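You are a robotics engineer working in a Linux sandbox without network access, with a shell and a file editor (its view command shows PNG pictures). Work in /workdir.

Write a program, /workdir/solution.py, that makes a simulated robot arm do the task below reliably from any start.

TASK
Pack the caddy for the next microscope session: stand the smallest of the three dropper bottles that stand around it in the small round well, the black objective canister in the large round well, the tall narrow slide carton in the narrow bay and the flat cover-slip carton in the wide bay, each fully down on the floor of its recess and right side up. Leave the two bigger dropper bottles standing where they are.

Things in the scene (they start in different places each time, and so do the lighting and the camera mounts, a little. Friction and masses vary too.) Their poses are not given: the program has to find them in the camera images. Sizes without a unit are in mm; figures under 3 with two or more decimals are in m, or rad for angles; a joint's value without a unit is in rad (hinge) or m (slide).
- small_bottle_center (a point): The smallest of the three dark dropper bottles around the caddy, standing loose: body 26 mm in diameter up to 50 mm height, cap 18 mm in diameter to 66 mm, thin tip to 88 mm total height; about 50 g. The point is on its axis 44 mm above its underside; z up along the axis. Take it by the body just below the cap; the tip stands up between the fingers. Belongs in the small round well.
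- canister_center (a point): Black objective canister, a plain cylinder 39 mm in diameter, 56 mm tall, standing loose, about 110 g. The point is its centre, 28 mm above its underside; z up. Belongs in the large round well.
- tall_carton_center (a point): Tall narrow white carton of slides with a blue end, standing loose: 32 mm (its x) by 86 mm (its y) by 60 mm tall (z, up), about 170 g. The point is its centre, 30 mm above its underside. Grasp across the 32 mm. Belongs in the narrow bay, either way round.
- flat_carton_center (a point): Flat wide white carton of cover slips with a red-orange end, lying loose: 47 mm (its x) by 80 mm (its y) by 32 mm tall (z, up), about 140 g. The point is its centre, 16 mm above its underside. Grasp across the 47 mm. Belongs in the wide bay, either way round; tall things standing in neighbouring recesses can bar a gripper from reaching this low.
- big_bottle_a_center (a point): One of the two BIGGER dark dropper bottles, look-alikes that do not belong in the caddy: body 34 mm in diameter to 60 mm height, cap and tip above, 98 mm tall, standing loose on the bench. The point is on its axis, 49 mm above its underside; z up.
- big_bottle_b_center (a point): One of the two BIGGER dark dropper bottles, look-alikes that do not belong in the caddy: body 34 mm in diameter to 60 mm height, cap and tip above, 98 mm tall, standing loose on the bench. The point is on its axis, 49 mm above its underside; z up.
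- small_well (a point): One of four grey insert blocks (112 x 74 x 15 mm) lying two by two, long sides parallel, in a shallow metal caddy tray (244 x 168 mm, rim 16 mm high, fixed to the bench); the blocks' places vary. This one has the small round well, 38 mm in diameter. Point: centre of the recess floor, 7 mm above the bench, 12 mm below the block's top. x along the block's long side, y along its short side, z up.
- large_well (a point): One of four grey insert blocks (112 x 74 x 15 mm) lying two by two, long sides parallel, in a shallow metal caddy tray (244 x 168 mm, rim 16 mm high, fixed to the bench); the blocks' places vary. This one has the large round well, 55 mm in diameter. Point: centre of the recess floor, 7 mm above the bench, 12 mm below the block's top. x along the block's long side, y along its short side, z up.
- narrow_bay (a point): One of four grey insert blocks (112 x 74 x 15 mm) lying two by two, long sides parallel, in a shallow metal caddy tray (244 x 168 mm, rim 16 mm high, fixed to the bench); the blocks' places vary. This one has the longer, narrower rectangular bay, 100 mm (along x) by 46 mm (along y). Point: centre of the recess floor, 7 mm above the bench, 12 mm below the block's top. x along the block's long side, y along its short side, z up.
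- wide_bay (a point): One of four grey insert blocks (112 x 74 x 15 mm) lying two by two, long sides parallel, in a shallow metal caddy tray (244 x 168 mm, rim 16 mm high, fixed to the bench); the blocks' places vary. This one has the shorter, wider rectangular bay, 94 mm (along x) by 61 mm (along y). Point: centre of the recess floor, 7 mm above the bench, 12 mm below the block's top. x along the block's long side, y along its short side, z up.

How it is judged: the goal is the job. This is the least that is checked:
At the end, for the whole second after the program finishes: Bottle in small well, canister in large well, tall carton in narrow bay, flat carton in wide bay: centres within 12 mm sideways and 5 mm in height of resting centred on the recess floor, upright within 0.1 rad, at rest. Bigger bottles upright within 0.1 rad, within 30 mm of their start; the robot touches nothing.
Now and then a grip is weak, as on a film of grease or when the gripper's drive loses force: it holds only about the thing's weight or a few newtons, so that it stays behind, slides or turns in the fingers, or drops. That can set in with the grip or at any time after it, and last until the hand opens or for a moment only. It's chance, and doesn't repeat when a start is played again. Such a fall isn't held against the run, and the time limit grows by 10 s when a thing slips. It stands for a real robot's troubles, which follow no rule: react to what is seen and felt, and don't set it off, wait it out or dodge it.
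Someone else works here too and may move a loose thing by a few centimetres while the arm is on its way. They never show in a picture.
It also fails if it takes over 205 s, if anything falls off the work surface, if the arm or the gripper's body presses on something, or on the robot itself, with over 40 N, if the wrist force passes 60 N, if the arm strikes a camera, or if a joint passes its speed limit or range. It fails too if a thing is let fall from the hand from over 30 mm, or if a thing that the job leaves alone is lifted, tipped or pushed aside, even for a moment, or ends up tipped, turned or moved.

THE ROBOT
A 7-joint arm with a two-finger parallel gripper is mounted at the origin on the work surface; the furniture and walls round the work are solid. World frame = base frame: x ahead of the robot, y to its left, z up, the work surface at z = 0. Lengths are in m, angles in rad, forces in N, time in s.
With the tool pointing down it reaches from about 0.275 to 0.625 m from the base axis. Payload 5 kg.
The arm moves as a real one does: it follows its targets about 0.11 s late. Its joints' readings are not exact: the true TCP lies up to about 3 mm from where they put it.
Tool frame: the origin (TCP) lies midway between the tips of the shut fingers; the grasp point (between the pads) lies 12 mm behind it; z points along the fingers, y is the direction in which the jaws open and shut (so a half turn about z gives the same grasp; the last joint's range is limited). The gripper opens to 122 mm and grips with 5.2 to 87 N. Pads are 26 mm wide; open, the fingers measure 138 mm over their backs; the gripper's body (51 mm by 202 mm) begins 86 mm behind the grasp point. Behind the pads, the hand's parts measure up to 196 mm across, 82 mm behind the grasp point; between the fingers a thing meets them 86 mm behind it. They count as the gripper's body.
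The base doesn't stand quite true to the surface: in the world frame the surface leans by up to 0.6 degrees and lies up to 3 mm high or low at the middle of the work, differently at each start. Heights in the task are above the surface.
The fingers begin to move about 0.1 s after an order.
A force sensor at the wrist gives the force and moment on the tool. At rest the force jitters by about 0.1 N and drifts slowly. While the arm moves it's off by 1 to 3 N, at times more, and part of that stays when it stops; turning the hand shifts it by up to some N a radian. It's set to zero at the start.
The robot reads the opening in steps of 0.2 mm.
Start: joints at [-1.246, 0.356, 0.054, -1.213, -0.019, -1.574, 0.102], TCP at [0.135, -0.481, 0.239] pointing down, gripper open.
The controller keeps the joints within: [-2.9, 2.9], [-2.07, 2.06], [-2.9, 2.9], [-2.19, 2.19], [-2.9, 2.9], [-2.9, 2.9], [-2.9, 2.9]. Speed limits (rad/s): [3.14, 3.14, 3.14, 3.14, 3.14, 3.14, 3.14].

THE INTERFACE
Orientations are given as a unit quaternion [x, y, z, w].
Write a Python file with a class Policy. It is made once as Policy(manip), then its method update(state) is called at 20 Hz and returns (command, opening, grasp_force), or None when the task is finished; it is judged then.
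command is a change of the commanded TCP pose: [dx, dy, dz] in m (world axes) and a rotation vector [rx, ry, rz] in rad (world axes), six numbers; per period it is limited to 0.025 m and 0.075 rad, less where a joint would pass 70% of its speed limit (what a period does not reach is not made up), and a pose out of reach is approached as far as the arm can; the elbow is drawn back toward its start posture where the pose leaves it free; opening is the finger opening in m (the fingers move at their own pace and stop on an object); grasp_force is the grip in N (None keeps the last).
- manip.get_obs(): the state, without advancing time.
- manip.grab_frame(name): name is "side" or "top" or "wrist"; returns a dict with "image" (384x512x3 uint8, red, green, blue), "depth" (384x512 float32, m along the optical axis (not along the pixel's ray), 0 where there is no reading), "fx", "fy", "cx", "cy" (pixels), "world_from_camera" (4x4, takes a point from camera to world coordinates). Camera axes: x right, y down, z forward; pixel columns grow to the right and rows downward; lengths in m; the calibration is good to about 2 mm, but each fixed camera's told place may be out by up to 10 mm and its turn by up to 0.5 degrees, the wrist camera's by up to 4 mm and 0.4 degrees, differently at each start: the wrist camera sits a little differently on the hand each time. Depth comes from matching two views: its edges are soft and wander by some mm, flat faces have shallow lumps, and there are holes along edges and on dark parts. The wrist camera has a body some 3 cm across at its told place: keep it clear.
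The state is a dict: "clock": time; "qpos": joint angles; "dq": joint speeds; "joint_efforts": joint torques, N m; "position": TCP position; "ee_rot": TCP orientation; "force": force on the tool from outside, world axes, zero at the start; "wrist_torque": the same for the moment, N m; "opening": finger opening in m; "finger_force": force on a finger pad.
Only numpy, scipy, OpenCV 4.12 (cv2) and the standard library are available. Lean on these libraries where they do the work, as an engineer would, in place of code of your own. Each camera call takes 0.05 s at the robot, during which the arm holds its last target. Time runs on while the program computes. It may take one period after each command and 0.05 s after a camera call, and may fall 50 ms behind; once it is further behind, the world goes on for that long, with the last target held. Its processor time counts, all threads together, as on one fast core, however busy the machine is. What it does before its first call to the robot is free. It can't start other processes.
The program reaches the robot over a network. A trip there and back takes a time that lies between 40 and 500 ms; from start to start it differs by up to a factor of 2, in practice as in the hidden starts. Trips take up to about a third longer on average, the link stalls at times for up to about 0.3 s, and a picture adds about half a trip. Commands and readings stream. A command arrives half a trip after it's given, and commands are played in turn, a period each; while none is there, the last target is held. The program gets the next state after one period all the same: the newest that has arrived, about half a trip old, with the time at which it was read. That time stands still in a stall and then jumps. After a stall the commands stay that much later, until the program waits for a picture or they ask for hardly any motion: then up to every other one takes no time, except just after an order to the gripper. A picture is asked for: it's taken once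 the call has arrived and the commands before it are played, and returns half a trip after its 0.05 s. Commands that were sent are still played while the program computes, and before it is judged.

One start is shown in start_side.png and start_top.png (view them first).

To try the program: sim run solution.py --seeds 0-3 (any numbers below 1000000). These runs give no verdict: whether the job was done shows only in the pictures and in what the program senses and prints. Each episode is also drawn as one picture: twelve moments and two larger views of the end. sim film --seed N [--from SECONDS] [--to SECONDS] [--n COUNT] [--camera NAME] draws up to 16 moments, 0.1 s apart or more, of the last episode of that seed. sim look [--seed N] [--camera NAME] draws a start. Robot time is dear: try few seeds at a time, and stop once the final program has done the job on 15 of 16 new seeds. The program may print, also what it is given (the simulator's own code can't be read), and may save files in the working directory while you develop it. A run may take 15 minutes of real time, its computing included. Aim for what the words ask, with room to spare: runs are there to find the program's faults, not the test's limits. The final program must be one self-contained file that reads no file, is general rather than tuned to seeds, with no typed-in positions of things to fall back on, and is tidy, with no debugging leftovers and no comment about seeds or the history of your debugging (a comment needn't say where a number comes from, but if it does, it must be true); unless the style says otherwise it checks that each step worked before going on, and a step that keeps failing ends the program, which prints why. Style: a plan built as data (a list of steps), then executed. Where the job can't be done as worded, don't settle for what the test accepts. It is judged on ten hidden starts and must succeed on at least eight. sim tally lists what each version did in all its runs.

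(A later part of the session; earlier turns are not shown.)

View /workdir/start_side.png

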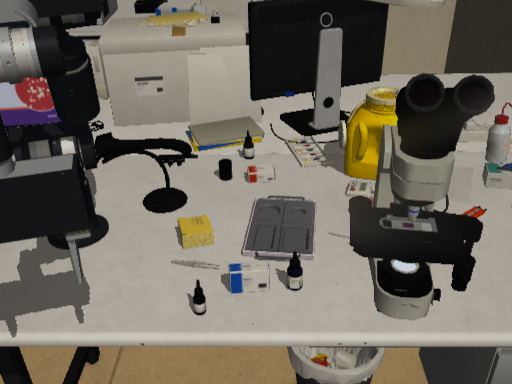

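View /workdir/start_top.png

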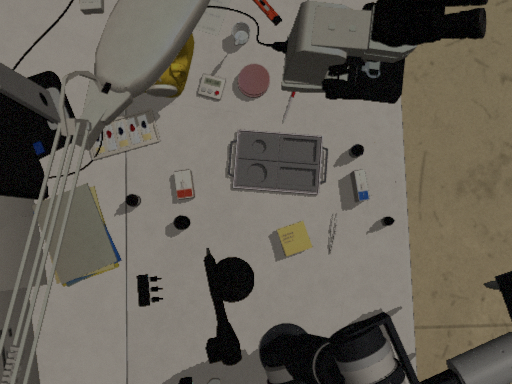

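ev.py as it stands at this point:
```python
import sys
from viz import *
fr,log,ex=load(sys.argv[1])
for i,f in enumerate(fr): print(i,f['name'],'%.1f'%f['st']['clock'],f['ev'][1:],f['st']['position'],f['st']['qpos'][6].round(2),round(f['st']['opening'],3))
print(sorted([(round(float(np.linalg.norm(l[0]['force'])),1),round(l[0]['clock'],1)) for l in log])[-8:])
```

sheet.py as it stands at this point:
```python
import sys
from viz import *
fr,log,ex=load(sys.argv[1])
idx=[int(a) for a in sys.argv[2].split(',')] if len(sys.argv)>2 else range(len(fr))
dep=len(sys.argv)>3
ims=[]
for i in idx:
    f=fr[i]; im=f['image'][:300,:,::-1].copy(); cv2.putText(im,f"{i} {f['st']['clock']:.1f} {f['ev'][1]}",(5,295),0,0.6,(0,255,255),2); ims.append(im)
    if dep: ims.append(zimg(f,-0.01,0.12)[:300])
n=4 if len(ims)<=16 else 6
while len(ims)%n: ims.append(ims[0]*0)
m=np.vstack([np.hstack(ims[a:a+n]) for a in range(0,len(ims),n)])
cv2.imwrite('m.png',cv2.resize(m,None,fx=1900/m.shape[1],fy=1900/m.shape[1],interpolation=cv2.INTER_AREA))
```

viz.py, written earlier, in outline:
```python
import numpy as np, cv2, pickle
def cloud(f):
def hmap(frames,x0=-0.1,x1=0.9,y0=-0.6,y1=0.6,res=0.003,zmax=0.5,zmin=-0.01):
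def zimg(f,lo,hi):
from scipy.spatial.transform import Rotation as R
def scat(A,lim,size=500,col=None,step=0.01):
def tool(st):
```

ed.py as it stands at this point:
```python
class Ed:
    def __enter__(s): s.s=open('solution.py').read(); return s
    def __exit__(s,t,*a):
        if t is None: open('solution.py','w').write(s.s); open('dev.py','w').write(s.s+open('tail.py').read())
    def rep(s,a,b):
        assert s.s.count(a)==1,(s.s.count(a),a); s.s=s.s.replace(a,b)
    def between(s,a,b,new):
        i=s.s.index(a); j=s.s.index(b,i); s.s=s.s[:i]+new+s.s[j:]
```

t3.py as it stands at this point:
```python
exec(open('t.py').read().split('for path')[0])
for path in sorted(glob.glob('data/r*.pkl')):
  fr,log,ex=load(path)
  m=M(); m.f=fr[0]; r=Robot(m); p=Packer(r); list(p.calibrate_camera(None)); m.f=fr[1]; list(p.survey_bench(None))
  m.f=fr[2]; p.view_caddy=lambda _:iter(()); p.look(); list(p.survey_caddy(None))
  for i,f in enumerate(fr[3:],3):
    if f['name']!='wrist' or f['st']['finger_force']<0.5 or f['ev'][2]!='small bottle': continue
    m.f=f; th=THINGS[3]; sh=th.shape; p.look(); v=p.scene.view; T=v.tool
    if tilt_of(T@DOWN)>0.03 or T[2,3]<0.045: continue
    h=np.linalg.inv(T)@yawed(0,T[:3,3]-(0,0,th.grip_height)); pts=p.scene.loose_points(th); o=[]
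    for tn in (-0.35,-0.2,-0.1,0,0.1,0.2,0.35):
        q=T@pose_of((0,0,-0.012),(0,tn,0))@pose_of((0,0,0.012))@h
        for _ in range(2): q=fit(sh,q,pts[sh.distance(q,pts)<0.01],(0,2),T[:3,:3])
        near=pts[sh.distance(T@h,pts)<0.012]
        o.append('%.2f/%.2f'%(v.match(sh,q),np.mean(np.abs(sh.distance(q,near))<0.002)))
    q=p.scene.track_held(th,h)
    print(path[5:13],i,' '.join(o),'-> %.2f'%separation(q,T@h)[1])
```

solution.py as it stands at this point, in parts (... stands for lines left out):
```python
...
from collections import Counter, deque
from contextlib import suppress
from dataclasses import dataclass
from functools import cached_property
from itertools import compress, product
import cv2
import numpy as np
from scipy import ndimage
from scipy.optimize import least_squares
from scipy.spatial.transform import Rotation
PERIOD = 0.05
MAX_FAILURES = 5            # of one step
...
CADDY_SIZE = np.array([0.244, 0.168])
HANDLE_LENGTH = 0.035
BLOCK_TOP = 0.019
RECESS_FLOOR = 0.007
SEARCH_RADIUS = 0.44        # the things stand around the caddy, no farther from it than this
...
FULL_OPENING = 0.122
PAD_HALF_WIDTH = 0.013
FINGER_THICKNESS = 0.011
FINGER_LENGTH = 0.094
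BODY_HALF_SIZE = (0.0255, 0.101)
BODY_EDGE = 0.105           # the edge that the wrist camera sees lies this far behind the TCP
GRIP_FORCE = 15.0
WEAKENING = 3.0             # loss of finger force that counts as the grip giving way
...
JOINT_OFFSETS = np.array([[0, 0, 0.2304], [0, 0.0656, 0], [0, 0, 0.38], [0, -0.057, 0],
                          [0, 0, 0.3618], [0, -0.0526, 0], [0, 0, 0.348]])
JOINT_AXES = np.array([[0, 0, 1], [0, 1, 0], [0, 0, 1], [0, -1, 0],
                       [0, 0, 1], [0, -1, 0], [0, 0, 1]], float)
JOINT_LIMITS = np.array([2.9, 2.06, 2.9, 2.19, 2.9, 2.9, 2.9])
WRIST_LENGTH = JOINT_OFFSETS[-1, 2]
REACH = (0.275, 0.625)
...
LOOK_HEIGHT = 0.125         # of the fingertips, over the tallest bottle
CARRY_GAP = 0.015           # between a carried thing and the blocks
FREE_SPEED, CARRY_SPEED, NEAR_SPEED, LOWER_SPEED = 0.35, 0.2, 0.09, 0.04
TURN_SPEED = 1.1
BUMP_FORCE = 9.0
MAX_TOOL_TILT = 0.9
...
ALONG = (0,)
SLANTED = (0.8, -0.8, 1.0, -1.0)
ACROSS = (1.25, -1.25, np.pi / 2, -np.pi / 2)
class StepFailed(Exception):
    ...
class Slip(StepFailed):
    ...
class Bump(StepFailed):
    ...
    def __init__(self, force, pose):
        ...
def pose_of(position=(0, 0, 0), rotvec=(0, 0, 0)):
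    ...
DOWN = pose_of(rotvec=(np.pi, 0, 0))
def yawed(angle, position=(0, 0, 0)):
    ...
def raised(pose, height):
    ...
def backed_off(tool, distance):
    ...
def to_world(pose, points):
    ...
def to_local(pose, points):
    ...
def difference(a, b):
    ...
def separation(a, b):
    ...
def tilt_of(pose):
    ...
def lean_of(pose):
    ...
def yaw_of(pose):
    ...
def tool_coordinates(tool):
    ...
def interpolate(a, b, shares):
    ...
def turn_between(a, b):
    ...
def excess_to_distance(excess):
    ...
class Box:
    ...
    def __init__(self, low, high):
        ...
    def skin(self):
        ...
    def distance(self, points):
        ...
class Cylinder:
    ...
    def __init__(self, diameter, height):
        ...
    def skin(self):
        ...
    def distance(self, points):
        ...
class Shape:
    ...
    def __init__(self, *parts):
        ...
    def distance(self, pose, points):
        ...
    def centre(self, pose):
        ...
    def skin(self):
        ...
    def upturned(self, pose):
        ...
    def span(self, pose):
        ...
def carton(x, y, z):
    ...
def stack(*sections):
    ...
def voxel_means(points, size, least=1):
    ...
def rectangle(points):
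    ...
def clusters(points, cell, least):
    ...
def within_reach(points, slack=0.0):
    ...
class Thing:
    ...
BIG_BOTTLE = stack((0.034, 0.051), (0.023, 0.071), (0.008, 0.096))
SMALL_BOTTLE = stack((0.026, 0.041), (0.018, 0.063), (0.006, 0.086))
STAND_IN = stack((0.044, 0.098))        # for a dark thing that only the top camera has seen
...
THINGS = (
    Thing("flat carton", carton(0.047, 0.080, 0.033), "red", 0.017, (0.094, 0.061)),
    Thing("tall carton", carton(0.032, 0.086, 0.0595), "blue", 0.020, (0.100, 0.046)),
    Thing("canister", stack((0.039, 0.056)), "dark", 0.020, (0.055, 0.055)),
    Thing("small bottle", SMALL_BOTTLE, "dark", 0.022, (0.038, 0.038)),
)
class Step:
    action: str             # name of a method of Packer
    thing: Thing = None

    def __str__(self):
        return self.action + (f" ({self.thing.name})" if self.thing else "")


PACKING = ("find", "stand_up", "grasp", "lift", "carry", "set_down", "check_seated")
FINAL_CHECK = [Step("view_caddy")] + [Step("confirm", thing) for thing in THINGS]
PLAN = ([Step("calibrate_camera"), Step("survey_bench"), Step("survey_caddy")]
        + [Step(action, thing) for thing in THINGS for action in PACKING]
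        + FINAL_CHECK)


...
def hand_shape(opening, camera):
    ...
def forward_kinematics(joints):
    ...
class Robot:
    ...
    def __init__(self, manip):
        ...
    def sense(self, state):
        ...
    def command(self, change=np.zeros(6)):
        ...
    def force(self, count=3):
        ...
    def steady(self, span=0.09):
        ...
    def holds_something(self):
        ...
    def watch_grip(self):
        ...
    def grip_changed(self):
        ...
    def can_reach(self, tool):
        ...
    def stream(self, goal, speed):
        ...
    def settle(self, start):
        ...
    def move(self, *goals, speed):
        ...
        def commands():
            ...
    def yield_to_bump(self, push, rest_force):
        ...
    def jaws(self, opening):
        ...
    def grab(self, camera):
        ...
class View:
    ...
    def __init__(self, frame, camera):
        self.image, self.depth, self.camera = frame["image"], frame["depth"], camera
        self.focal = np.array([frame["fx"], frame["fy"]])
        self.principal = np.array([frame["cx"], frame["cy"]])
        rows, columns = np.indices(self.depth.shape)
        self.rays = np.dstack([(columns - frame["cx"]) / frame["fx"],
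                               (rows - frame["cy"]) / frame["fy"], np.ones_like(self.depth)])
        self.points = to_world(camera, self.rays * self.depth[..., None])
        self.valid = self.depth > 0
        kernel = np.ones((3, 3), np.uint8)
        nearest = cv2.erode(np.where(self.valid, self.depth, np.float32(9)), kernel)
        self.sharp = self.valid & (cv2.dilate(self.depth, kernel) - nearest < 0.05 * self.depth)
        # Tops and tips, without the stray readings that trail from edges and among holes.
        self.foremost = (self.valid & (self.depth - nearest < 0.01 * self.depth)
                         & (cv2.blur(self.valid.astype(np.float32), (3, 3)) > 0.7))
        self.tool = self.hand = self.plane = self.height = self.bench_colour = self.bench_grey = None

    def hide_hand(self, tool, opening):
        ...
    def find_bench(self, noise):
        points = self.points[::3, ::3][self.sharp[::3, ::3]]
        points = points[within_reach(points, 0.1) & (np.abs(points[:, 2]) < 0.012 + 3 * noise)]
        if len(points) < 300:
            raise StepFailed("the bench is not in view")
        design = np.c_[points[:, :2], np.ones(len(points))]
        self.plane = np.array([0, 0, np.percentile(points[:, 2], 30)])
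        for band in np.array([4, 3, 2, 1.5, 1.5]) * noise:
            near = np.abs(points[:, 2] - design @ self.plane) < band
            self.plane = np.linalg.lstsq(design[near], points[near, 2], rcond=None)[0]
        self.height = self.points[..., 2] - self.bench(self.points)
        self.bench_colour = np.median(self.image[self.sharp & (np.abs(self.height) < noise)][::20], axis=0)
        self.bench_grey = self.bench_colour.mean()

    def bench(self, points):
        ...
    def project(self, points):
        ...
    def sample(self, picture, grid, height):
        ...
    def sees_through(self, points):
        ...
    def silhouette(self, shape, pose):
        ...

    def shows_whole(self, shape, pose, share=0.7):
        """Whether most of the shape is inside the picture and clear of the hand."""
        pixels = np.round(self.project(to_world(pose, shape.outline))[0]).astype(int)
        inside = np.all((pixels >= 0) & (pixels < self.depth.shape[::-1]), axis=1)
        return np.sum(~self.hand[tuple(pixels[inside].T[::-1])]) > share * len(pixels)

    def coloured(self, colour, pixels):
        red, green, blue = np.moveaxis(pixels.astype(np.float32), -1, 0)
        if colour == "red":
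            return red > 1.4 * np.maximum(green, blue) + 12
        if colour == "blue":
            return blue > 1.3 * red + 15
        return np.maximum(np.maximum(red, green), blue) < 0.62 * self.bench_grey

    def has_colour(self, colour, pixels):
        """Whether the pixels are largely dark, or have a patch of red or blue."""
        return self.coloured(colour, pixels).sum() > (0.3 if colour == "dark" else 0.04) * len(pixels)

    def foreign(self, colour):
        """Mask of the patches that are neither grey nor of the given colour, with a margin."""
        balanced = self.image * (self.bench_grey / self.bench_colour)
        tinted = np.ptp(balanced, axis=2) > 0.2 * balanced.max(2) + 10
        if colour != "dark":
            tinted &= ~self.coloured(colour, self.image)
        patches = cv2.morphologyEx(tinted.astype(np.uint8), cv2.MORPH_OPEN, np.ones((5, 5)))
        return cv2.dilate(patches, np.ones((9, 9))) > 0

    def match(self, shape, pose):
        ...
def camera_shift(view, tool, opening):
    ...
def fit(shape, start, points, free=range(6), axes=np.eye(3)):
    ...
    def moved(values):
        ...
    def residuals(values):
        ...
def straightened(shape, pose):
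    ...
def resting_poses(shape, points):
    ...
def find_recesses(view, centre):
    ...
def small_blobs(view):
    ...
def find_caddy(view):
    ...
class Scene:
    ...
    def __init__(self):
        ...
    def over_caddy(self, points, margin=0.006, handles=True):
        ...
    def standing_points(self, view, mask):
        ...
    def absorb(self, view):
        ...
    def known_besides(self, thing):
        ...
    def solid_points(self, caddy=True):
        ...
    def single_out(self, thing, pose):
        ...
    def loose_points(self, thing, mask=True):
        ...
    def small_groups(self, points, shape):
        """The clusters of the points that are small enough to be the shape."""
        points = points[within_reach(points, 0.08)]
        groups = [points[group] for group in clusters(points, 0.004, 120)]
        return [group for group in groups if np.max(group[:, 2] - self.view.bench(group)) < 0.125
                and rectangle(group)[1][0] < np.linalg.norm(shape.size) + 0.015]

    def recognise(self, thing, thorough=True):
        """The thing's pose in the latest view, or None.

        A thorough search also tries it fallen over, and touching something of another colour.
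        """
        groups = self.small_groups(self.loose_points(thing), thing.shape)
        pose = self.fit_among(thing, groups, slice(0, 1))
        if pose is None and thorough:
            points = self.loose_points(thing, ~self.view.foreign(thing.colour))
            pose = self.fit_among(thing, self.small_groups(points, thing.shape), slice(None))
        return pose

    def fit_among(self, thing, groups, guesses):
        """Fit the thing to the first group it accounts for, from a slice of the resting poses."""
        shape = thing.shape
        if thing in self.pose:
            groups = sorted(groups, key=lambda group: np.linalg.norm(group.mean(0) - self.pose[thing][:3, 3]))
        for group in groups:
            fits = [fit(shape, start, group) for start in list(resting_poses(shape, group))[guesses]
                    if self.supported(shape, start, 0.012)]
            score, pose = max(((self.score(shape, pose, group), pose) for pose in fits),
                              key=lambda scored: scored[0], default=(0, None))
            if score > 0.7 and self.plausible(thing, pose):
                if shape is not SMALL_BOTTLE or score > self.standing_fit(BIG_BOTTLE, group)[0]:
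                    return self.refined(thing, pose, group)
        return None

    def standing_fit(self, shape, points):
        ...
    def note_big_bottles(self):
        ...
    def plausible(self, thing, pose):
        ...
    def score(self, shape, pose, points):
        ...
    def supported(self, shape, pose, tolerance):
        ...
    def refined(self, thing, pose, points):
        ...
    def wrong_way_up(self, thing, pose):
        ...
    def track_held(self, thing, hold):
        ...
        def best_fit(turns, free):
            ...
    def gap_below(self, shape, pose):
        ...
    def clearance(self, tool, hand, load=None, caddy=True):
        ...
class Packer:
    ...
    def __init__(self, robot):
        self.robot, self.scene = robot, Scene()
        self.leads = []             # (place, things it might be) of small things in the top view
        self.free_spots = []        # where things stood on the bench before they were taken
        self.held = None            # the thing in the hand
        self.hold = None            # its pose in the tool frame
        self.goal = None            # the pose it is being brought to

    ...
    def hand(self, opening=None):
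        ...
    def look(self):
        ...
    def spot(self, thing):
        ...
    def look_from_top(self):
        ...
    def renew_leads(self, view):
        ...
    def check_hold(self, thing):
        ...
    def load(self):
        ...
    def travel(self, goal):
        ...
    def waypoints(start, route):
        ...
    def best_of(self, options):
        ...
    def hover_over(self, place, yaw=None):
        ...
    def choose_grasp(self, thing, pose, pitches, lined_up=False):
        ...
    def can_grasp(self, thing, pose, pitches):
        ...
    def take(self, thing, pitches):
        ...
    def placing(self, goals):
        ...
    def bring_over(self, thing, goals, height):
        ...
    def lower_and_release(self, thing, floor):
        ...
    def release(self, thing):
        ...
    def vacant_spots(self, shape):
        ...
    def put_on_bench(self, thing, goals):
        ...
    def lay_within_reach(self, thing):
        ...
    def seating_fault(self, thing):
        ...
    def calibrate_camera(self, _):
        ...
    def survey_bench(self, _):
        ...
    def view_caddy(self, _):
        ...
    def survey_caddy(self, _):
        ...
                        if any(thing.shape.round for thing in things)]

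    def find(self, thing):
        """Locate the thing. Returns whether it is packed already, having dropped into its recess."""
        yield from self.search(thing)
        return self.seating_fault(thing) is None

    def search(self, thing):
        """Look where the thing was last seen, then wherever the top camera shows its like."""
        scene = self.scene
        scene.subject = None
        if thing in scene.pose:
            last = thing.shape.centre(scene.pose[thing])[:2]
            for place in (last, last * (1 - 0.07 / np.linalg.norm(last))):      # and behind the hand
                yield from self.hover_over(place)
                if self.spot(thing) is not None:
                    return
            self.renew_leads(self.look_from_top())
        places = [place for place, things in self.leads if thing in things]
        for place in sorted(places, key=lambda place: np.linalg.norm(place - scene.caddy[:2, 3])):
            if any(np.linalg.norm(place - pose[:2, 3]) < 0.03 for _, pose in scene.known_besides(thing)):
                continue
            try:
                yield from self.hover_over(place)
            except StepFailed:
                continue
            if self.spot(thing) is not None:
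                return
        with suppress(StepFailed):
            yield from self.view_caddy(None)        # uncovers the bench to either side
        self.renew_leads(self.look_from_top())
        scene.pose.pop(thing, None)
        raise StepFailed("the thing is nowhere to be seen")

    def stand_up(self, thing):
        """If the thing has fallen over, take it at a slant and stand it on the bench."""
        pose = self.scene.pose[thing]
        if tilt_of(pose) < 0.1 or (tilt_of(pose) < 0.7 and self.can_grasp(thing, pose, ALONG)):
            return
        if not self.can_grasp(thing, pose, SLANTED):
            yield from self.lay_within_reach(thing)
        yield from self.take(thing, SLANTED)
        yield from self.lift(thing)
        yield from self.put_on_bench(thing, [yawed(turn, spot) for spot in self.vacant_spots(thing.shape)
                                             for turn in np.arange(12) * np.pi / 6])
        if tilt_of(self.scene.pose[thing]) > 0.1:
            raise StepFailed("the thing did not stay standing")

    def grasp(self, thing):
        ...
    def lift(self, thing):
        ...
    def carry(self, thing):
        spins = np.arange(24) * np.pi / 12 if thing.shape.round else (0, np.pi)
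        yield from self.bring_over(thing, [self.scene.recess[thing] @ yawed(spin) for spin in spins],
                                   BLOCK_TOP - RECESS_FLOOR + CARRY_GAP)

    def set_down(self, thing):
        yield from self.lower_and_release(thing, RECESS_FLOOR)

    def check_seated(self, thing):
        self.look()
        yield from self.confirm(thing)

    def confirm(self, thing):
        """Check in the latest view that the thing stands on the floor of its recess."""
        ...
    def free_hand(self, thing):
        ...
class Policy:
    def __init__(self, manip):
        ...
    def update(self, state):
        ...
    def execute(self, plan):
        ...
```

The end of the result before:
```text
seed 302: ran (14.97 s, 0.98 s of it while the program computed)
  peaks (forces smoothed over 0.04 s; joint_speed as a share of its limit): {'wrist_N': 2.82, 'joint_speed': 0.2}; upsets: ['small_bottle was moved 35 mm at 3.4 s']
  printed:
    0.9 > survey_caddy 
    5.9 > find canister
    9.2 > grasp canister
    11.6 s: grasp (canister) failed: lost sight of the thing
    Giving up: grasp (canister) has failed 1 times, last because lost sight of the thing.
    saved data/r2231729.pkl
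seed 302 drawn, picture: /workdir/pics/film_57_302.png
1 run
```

```bash
cd /workdir && python3 ev.py data/r2231729.pkl; python3 sheet.py data/r2231729.pkl 3,4 d; cat > t5.py <<'E'
from solution import *
from viz import load
import sys
np.set_printoptions(precision=3,suppress=True,linewidth=200)
class M:
    def get_obs(s): return s.f['st']
    def grab_frame(s,n): return s.f
fr,log,ex=load(sys.argv[1])
m=M(); m.f=fr[0]; r=Robot(m); p=Packer(r); list(p.calibrate_camera(None)); m.f=fr[1]; list(p.survey_bench(None))
m.f=fr[2]; p.view_caddy=lambda _:iter(()); p.look(); list(p.survey_caddy(None))
th=THINGS[int(sys.argv[2])]
for i in map(int,sys.argv[3:]):
    m.f=fr[i]; print(i,p.spot(th) is not None); s=p.scene; v=s.view
    for g in s.small_groups(s.loose_points(th),th.shape):
        st=next(resting_poses(th.shape,g)); q=fit(th.shape,st,g)
        px=v.image[v.silhouette(th.shape,q)]
        print(len(g),g.mean(0),'start',st[:3,3],'fit',q[:3,3],tilt_of(q),'score',s.score(th.shape,q,g),v.match(th.shape,q),v.shows_whole(th.shape,q),s.supported(th.shape,q,.004),np.percentile(px.max(1),30)/v.bench_grey)
E
python3 t5.py data/r2231729.pkl 2 3 4
```

View /workdir/m.png

```text
0 wrist 0.5 ('calibrate_camera', None) [ 0.1396 -0.4809  0.2362] 0.1 0.122
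1 top 0.9 ('survey_bench', None) [ 0.1396 -0.4809  0.2362] 0.1 0.122
2 wrist 5.9 ('view_caddy', None) [0.4588 0.0216 0.1273] 0.21 0.122
3 wrist 9.2 ('find', 'canister') [ 0.5424 -0.2124  0.125 ] -0.07 0.122
4 wrist 11.6 ('grasp', 'canister') [ 0.4688 -0.2154  0.0773] -0.07 0.109
[(2.0, 10.9), (2.1, 2.1), (2.2, 3.5), (2.2, 6.8), (2.3, 7.3), (2.5, 2.7), (4.6, 3.6), (4.9, 6.6)]
3 True
929 [ 0.482 -0.213  0.05 ] start [ 0.477 -0.212  0.007] fit [ 0.469 -0.217  0.003] 0.05929680944384764 score 0.7760840524117909 0.7931596091205212 True True 0.5324675324675324
4 False
776 [ 0.486 -0.213  0.045] start [ 0.485 -0.213  0.004] fit [ 0.469 -0.214  0.002] 0.01797693394146711 score 0.9003966280166488 0.9062357760582612 True True 0.8553459119496856
```

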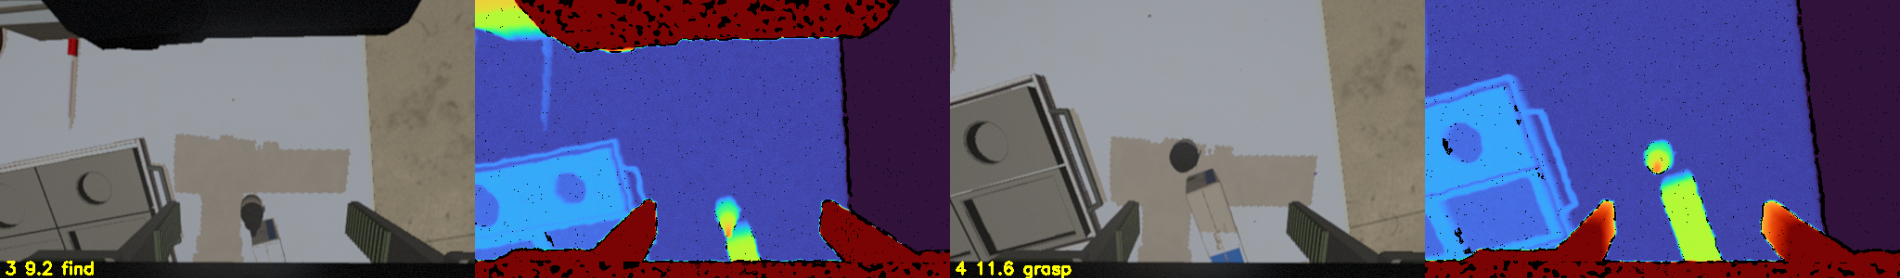

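```bash
cd /workdir && cat > t6.py <<'E'
from viz import *
ims=[]
for n,i in (('r2220490',17),('r2213557',12),('r2213722',11),('r2212420',12)):
    fr,_,_=load(f'data/{n}.pkl'); ims.append(fr[i]['image'][:300,:,::-1]); print(fr[i]['ev'])
cv2.imwrite('m.png',np.hstack(ims))
E
python3 t6.py; sed -i 's/for x in r\[:10\]: print(.*/for x in r[:(28 if th.colour=="blue" else 4)]: print("  ",float(x[1]),bool(x[2]),x[3],x[5],float(x[6]),float(x[7]))/' t4.py; python3 t4.py
```

View /workdir/m.png

```text
(41.825, 'grasp', 'tall carton')
(29.1833, 'grasp', 'tall carton')
(26.2917, 'grasp', 'tall carton')
(27.025, 'grasp', 'tall carton')
flat carton 64 median 0.48
   0.26 False ('r2231118', 3) [0.46, 0.27, -0.0] 0.0 0.95
   0.27 False ('r2231118', 3) [0.45, 0.27, -0.0] 0.0 0.96
   0.29 True ('r2212764', 4) [0.44, -0.23, 0.0] 0.0 0.94
   0.29 True ('r2212764', 5) [0.44, -0.23, 0.0] 0.0 0.96
tall carton 87 median 0.49
   -0.06 False ('r2212420', 12) [0.45, -0.23, -0.0] 0.0 0.76
   -0.06 False ('r2212420', 12) [0.45, -0.22, -0.0] 0.0 0.83
   -0.06 False ('r2212420', 17) [0.45, -0.22, -0.0] 0.0 0.77
   -0.06 False ('r2212420', 17) [0.45, -0.22, -0.0] 0.0 0.84
   -0.0 False ('r2220490', 17) [0.46, 0.27, 0.0] 0.0 0.97
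   -0.0 False ('r2220490', 17) [0.46, 0.27, 0.0] 0.0 0.97
   0.01 False ('r2213557', 12) [0.47, 0.26, 0.0] 0.0 0.79
   0.01 False ('r2213557', 12) [0.45, 0.26, 0.0] 0.0 0.96
   0.01 False ('r2213722', 11) [0.44, -0.23, -0.0] 0.0 0.95
   0.01 False ('r2213722', 11) [0.44, -0.23, -0.0] 0.0 0.96
   0.01 False ('r2213722', 17) [0.48, -0.14, 0.01] 0.2 0.92
   0.01 False ('r2217388', 11) [0.48, 0.27, -0.0] 0.0 0.83
   0.01 False ('r2217388', 11) [0.48, 0.27, -0.0] 0.0 0.83
   0.01 False ('r2217702', 11) [0.46, -0.23, -0.0] 0.0 0.78
   0.01 False ('r2217702', 11) [0.46, -0.23, -0.0] 0.0 0.78
   0.01 False ('r2220714', 17) [0.47, 0.26, -0.0] 0.0 0.79
   0.01 False ('r2220714', 17) [0.47, 0.27, -0.0] 0.0 0.85
   0.01 False ('r2220714', 22) [0.47, 0.26, -0.0] 0.0 0.8
   0.01 False ('r2224571', 11) [0.47, -0.22, -0.0] 0.0 0.76
   0.01 False ('r2224571', 11) [0.47, -0.22, -0.0] 0.0 0.77
   0.02 False ('r2212764', 12) [0.47, 0.26, -0.0] 0.0 0.79
   0.02 False ('r2212764', 12) [0.47, 0.26, -0.0] 0.0 0.79
   0.03 False ('r2217816', 11) [0.45, -0.22, 0.0] 0.0 0.83
   0.03 False ('r2217816', 11) [0.45, -0.22, 0.0] 0.0 0.84
   0.03 False ('r2219584', 11) [0.45, -0.22, 0.0] 0.0 0.76
   0.03 False ('r2219584', 11) [0.45, -0.22, 0.0] 0.0 0.82
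   0.25 True ('r2220490', 16) [0.46, 0.27, 0.0] 0.0 0.95
   0.29 True ('r2220490', 20) [0.47, -0.04, 0.01] 0.0 0.91
canister 67 median 0.15
   0.86 False ('r2231729', 4) [0.47, -0.21, 0.0] 0.0 0.91
   0.86 False ('r2231729', 4) [0.47, -0.21, 0.0] 0.0 0.91
   0.62 True ('r2228300', 3) [0.47, -0.21, 0.01] 0.0 0.89
   0.53 True ('r2231729', 3) [0.47, -0.22, 0.0] 0.1 0.79
small bottle 93 median 0.08
   0.38 True ('r2212764', 30) [0.41, -0.13, 0.01] 1.6 0.99
   0.36 True ('r2217388', 3) [0.55, -0.21, -0.0] 0.1 0.98
   0.35 True ('r2231118', 3) [0.39, 0.29, -0.0] 0.0 0.99
   0.34 True ('r2212764', 42) [0.44, -0.22, 0.0] 0.0 1.0
```

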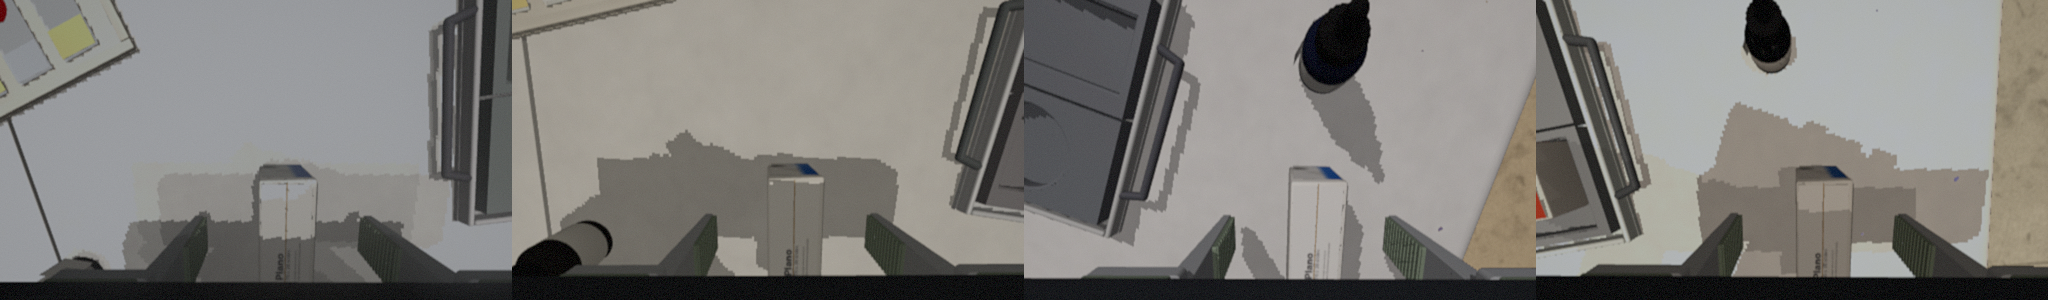

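```bash
cd /workdir && cp solution.py v19.py && cat > e.py <<'E'
from ed import Ed
with Ed() as e:
    e.between('    def coloured(self, colour, pixels):','    def has_colour','''    def coloured(self, colour, pixels):
        """Which pixels have the colour. Glare adds to all channels, so hues go by differences."""
        red, green, blue = np.moveaxis(pixels / self.bench_colour, -1, 0)
        if colour == "red":
            return red - np.maximum(green, blue) > 0.16
        if colour == "blue":
            return blue - red > 0.16
        return np.maximum(np.maximum(red, green), blue) < 0.48

''')
    e.rep('''        balanced = self.image * (self.bench_grey / self.bench_colour)
''','''        balanced = self.image * (self.bench_colour.mean() / self.bench_colour)
''')
    e.rep('''        self.bench_grey = self.bench_colour.mean()
''','')
    e.rep("self.bench_colour = self.bench_grey = None","self.bench_colour = None")
    e.rep('''        self.free_spots = []  ''','''        self.vain_searches = 0      # in a row
        self.free_spots = []  ''')
    e.between('    def search(self, thing):','    def stand_up','''    def search(self, thing):
        """Look where the thing was last seen, then wherever the top camera shows its like.

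        After a vain search, try things of any colour, and from a little aside each time.
        """
        scene = self.scene
        scene.subject = None
        retries, self.vain_searches = self.vain_searches, 0
        if thing in scene.pose:
            last = thing.shape.centre(scene.pose[thing])[:2]
            for place in (last, last * (1 - 0.07 / np.linalg.norm(last))):      # and behind the hand
                yield from self.hover_over(place)
                if self.spot(thing) is not None:
                    return
            self.renew_leads(self.look_from_top())
        aside = 0.05 * np.array([np.sin(2 * retries), np.cos(2 * retries)]) * (retries > 0)
        leads = [lead for lead in self.leads if retries or thing in lead[1]]
        leads.sort(key=lambda lead: (thing not in lead[1], np.linalg.norm(lead[0] - scene.caddy[:2, 3])))
        for place, _ in leads:
            if any(np.linalg.norm(place - pose[:2, 3]) < 0.03 for _, pose in scene.known_besides(thing)):
                continue
            try:
                yield from self.hover_over(place + aside)
            except StepFailed:
                continue
            if self.spot(thing) is not None:
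                return
        with suppress(StepFailed):
            yield from self.view_caddy(None)        # uncovers the bench to either side
        self.renew_leads(self.look_from_top())
        scene.pose.pop(thing, None)
        self.vain_searches = retries + 1
        raise StepFailed("the thing is nowhere to be seen")

''')
E
python3 e.py; grep -n bench_grey solution.py; cat > t7.py <<'E'
import solution as N, v19 as O, numpy as np, glob
from viz import load
class M:
    def get_obs(s): return s.f['st']
    def grab_frame(s,n): return s.f
for path in sorted(glob.glob('data/r*.pkl')):
  fr,log,ex=load(path); res=[]
  for S in (O,N):
    m=M(); m.f=fr[0]; r=S.Robot(m); p=S.Packer(r); list(p.calibrate_camera(None)); m.f=fr[1]; list(p.survey_bench(None))
    m.f=fr[2]; p.view_caddy=lambda _:iter(()); p.look(); list(p.survey_caddy(None))
    L=sorted((tuple(np.round(a,2).tolist()),''.join(sorted({t.colour[0] for t in b}))) for a,b in p.leads); out={}
    for i,f in enumerate(fr[3:],3):
        if f['name']!='wrist' or f['st']['finger_force']>0.5 or f['ev'][1] not in ('find','check_seated','view_caddy','grasp'): continue
        m.f=f
        for th in [t for t in S.THINGS if f['ev'][2] in (t.name,None)]:
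            q=p.spot(th); out[i,th.name]=None if q is None else tuple(q[:2,3].round(2).tolist())
    res.append((L,out))
  (a,b),(c,d)=res
  print(path[5:13],[x[1] for x in c],'old-only',set(a)-set(c),'new-only',set(c)-set(a),{k:(b[k],d[k]) for k in b if b[k]!=d[k]})
E
python3 t7.py
```

```text
r2212420 ['', 'd', 'd', 'b', 'r', 'd', 'd'] old-only set() new-only set() {}
r2212764 ['', 'd', 'd', 'r', 'b', 'd', 'd'] old-only set() new-only set() {}
r2213557 ['', 'd', 'd', 'r', 'd', 'b', 'd'] old-only set() new-only set() {}
r2213722 ['', 'd', 'd', 'd', 'b', 'r', 'd'] old-only set() new-only set() {}
r2216091 ['', 'd', 'd', 'b', 'r', 'd', 'd'] old-only set() new-only set() {}
r2217388 ['', 'd', 'd', 'd', 'r', 'b', 'd'] old-only {((0.35, -0.33), 'd')} new-only set() {}
r2217702 ['', 'd', 'd', 'b', 'r', 'd', 'd'] old-only set() new-only set() {}
r2217816 ['d', '', 'd', 'd', 'b', 'd', 'r', 'd'] old-only {((0.42, 0.44), 'd')} new-only {((0.43, 0.44), 'd')} {}
r2219584 ['d', '', 'd', 'd', 'b', 'd', 'r', 'd'] old-only {((0.42, 0.44), 'd')} new-only {((0.43, 0.44), 'd')} {}
r2220490 ['', 'd', 'd', 'd', 'r', 'b', 'd'] old-only set() new-only set() {}
r2220714 ['', 'd', 'd', 'r', 'b', 'd', 'd'] old-only set() new-only set() {}
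r2224571 ['', 'd', 'd', 'b', 'r', 'd', 'd'] old-only {((0.46, 0.4), 'd'), ((0.45, -0.21), 'bd')} new-only {((0.45, -0.21), 'b'), ((0.45, 0.4), 'd')} {}
r2228300 ['', 'd', 'd', 'd', 'b', 'r', 'd'] old-only set() new-only set() {}
r2231118 ['', 'd', 'd', 'd', 'b', 'r', 'd'] old-only set() new-only set() {(3, 'flat carton'): (None, (0.46, 0.27))}
r2231729 ['', 'd', 'd', 'b', 'r', 'd', 'd'] old-only set() new-only set() {(3, 'canister'): ((0.47, -0.21), None)}
```

```bash
cd /workdir && awk 'length>115' solution.py; python3 -m pyflakes solution.py 2>&1 | head; md5sum solution.py; sim run solution.py --seeds 401-408
```

```text
a17b0016e0fd9b9066bafcf84d7673f8  solution.py
seed 401: ran (80.51 s, 2.44 s of it while the program computed)
  peaks (forces smoothed over 0.04 s; joint_speed as a share of its limit): {'wrist_N': 8.53, 'joint_speed': 0.51}; upsets: ['small_bottle was moved 19 mm at 23.2 s']
  printed:
    79.0 s: the caddy is packed.
seed 402: ran (93.75 s, 2.5 s of it while the program computed)
  peaks (forces smoothed over 0.04 s; joint_speed as a share of its limit): {'wrist_N': 3.44, 'joint_speed': 0.44}; upsets: ['small_bottle was moved 20 mm at 2.4 s']
  printed:
    92.1 s: the caddy is packed.
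seed 403: ran (87.47 s, 2.63 s of it while the program computed)
  peaks (forces smoothed over 0.04 s; joint_speed as a share of its limit): {'wrist_N': 7.16, 'joint_speed': 0.46}; upsets: ['small_bottle was moved 28 mm at 6.5 s']
  printed:
    18.7 s: while carrying the flat carton, the grip gave way
    85.9 s: the caddy is packed.
seed 404: ran (87.93 s, 2.27 s of it while the program computed)
  peaks (forces smoothed over 0.04 s; joint_speed as a share of its limit): {'wrist_N': 9.27, 'joint_speed': 0.59}; upsets: ['small_bottle was moved 27 mm at 2.7 s']
  printed:
    76.6 s: while carrying the small bottle, the grip gave way
    86.3 s: the caddy is packed.
seed 405: ran (83.97 s, 2.41 s of it while the program computed)
  peaks (forces smoothed over 0.04 s; joint_speed as a share of its limit): {'wrist_N': 4.54, 'joint_speed': 0.42}
  printed:
    82.3 s: the caddy is packed.
seed 406: ran (91.85 s, 2.45 s of it while the program computed)
  peaks (forces smoothed over 0.04 s; joint_speed as a share of its limit): {'wrist_N': 5.18, 'joint_speed': 0.52}
  printed:
    90.2 s: the caddy is packed.
seed 407: ran (87.78 s, 2.69 s of it while the program computed)
  peaks (forces smoothed over 0.04 s; joint_speed as a share of its limit): {'wrist_N': 10.08, 'joint_speed': 0.42}
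  printed:
    86.0 s: the caddy is packed.
seed 408: ran (85.83 s, 2.3 s of it while the program computed)
  peaks (forces smoothed over 0.04 s; joint_speed as a share of its limit): {'wrist_N': 2.8, 'joint_speed': 0.54}; upsets: ['small_bottle was moved 26 mm at 22.7 s']
  printed:
    28.1 s: find (tall carton) failed: the thing is nowhere to be seen
    84.3 s: the caddy is packed.
seed 401 drawn, picture: /workdir/pics/film_65_401.png
seed 402 drawn, picture: /workdir/pics/film_65_402.png
seed 403 drawn, picture: /workdir/pics/film_65_403.png
seed 404 drawn, picture: /workdir/pics/film_65_404.png
seed 405 drawn, picture: /workdir/pics/film_65_405.png
seed 406 drawn, picture: /workdir/pics/film_65_406.png
seed 407 drawn, picture: /workdir/pics/film_65_407.png
seed 408 drawn, picture: /workdir/pics/film_65_408.png
8 run
```

View /workdir/pics/film_65_408.png

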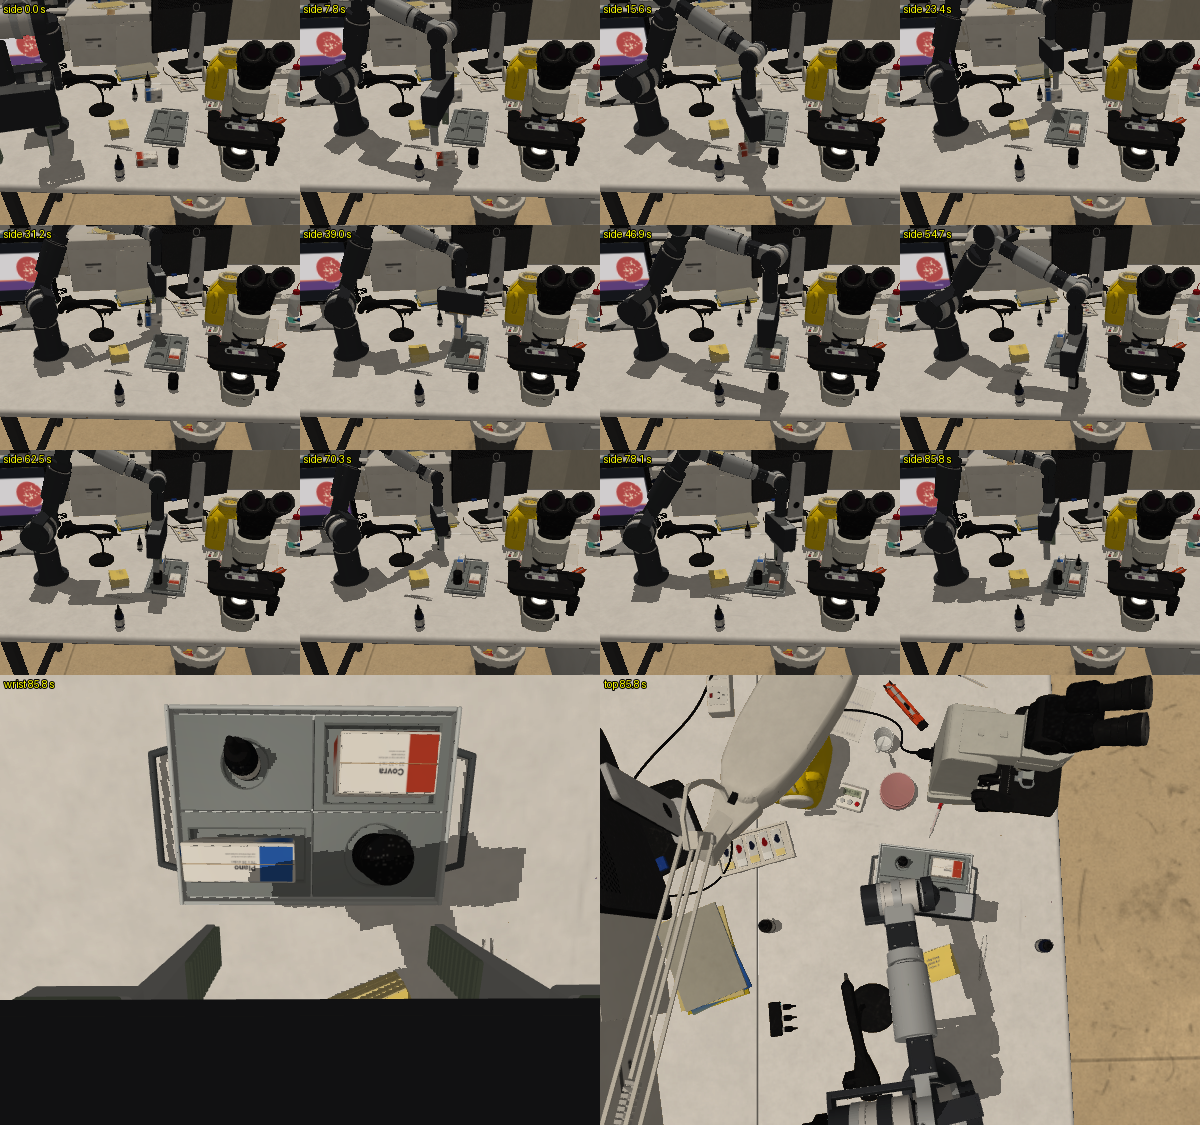

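```bash
cd /workdir && (cat dev.py; echo "MAX_FAILURES=1"; echo "PLAN[:]=[s for s in PLAN if s.thing is None and s.action!='view_caddy' or s.thing and s.thing.name=='tall carton' and s.action in ('find',)]") > dev2.py; sim run dev2.py --seeds 408 | tee out.txt; f=$(grep -o 'data/r[0-9]*.pkl' out.txt); python3 ev.py $f; python3 sheet.py $f 1,3 d; python3 t5.py $f 1 3 2>&1 | tail -5
```

View /workdir/m.png

```text
seed 408: ran (9.63 s, 0.58 s of it while the program computed)
  peaks (forces smoothed over 0.04 s; joint_speed as a share of its limit): {'wrist_N': 2.7, 'joint_speed': 0.21}; upsets: ['small_bottle was moved 26 mm at 5.9 s']
  printed:
    0.9 > survey_caddy 
    5.3 > find tall carton
    8.1 s: the caddy is packed.
    saved data/r2234979.pkl
seed 408 drawn, picture: /workdir/pics/film_66_408.png
1 run
0 wrist 0.4 ('calibrate_camera', None) [ 0.1368 -0.4782  0.2335] 0.1 0.122
1 top 0.9 ('survey_bench', None) [ 0.1369 -0.4782  0.2335] 0.1 0.122
2 wrist 5.3 ('view_caddy', None) [0.4383 0.0059 0.13  ] 0.35 0.122
3 wrist 8.1 ('find', 'tall carton') [0.4272 0.2378 0.125 ] 0.41 0.122
[(2.1, 3.7), (2.2, 2.3), (2.2, 6.7), (2.3, 3.0), (2.5, 2.1), (2.5, 2.9), (2.7, 3.1), (2.8, 2.0)]
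Traceback (most recent call last):
  File "/workdir/t5.py", line 17, in <module>
    print(len(g),g.mean(0),'start',st[:3,3],'fit',q[:3,3],tilt_of(q),'score',s.score(th.shape,q,g),v.match(th.shape,q),v.shows_whole(th.shape,q),s.supported(th.shape,q,.004),np.percentile(px.max(1),30)/v.bench_grey)
                                                                                                                                                                                                          ^^^^^^^^^^^^
AttributeError: 'View' object has no attribute 'bench_grey'
```

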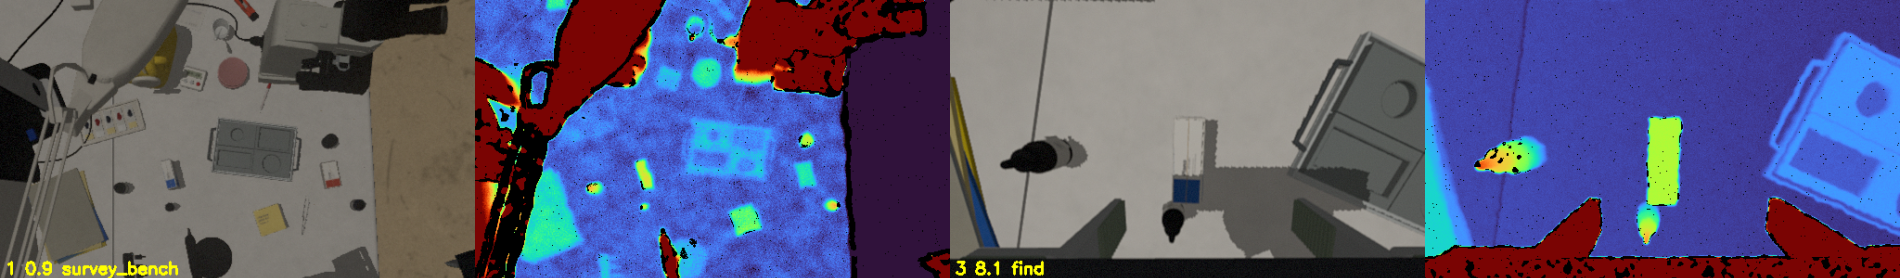

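```bash
cd /workdir && sed -i 's/v.bench_grey/v.bench_colour.mean()/' t5.py && cat >> t5.py <<'E'
for k,q in s.pose.items(): print(k.name,q[:3,3])
if THINGS[3] in s.pose and th in s.pose: print('gap',th.shape.distance(s.pose[th],to_world(s.pose[THINGS[3]],SMALL_BOTTLE.skin)).min())
import solution as S
oc=S.clusters
for cell in (0.004,0.005,0.006,0.008,0.012):
    S.clusters=lambda pts,c,l: oc(pts,cell,l)
    s.pose.clear(); print(cell,[len(g) for g in s.small_groups(s.loose_points(th),th.shape)],p.spot(th) is not None,[k.name for k in s.pose])
E
python3 t5.py data/r2234979.pkl 1 3
```

```text
3 True
2745 [0.452 0.26  0.058] start [0.448 0.259 0.001] fit [ 0.448  0.258 -0.001] 0.007687998171420324 score 0.9383244971777331 0.9427894380501015 True True 0.5814977973568282
small bottle [ 0.379  0.259 -0.001]
tall carton [ 0.45   0.259 -0.001]
gap 0.013790558312475023
0.004 [569, 2745] True ['small bottle', 'tall carton']
0.005 [569, 2745] True ['small bottle', 'tall carton']
0.006 [569, 2745] True ['small bottle', 'tall carton']
0.008 [] False []
0.012 [] False []
```

```bash
cd /workdir && cp solution.py v20.py && cat > e.py <<'E'
from ed import Ed
with Ed() as e:
    e.between('    def recognise(self, thing, thorough=True):','    def fit_among','''    def recognise(self, thing, thorough=True):
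        """The thing's pose in the latest view, or None.

        A thorough search also tries it fallen over, touching something of another colour,
        and standing so close to a neighbour that only their upper parts are seen apart.
        """
        def attempt(mask, guesses):
            return self.fit_among(thing, self.small_groups(self.loose_points(thing, mask), thing.shape), guesses)

        upright = slice(0, 1)
        pose = attempt(True, upright)
        if pose is None and thorough:
            pose = attempt(~self.view.foreign(thing.colour), slice(None))
        if pose is None and thorough:
            pose = attempt(self.view.height > min(0.8 * thing.shape.size[2], 0.048), upright)
        return pose

''')
E
python3 e.py; cat > t8.py <<'E'
import solution as S, numpy as np, glob, collections
from viz import load
class M:
    def get_obs(s): return s.f['st']
    def grab_frame(s,n): return s.f
st=collections.defaultdict(list)
for path in sorted(glob.glob('data/r*.pkl')):
    fr,log,ex=load(path)
    m=M(); m.f=fr[0]; r=S.Robot(m); p=S.Packer(r); list(p.calibrate_camera(None)); m.f=fr[1]; list(p.survey_bench(None))
    m.f=fr[2]; p.view_caddy=lambda _:iter(()); p.look(); list(p.survey_caddy(None)); s=p.scene
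    for i,f in enumerate(fr[3:],3):
        if f['name']!='wrist' or f['st']['finger_force']>0.5 or f['ev'][1] not in ('find','check_seated','view_caddy','grasp'): continue
        if f['ev'][1]=='grasp' and f['st']['position'][2]<0.04: continue
        m.f=f
        for th in [t for t in S.THINGS if f['ev'][2] in (t.name,None)]:
            p.look()
            a=s.fit_among(th,s.small_groups(s.loose_points(th),th.shape),slice(0,1))
            keep=s.big_bottles; s.big_bottles=[]
            b=s.fit_among(th,s.small_groups(s.loose_points(th,s.view.height>min(.8*th.shape.size[2],.048)),th.shape),slice(0,1))
            s.big_bottles=keep
            q=p.spot(th)
            if a is None and b is not None: print('only upper',path[5:13],i,th.name,b[:3,3].round(3),round(S.tilt_of(b),2),None if q is None else (q[:3,3].round(3),round(S.tilt_of(q),2)))
            if a is not None: st[th.name].append((np.nan,)*3 if b is None else (np.linalg.norm((a-b)[:2,3]),abs((a-b)[2,3]),S.tilt_of(b)-S.tilt_of(a)))
for k,v in st.items():
    v=np.array(v); print(k,len(v),'missed',np.isnan(v[:,0]).sum(),'p90',np.nanpercentile(v,90,axis=0).round(4),'max',np.nanmax(v,0).round(4))
E
python3 t8.py; sed -i 's/(0.004,0.005,0.006,0.008,0.012)/(0.006,0.008,0.010,0.012)/' t5.py; python3 t5.py data/r2234979.pkl 1 3 | tail -4
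```

```text
flat carton 52 missed 1 p90 [0.0002 0.     0.    ] max [0.0005 0.     0.    ]
tall carton 59 missed 0 p90 [0.0003 0.     0.    ] max [0.0019 0.0003 0.0005]
canister 46 missed 0 p90 [0.0013 0.0001 0.    ] max [0.002  0.0001 0.    ]
small bottle 50 missed 0 p90 [0.0011 0.0005 0.    ] max [0.0021 0.0008 0.    ]
0.006 [569, 2745] True ['small bottle', 'tall carton']
0.008 [] True ['tall carton']
0.01 [] False []
0.012 [] False []
```

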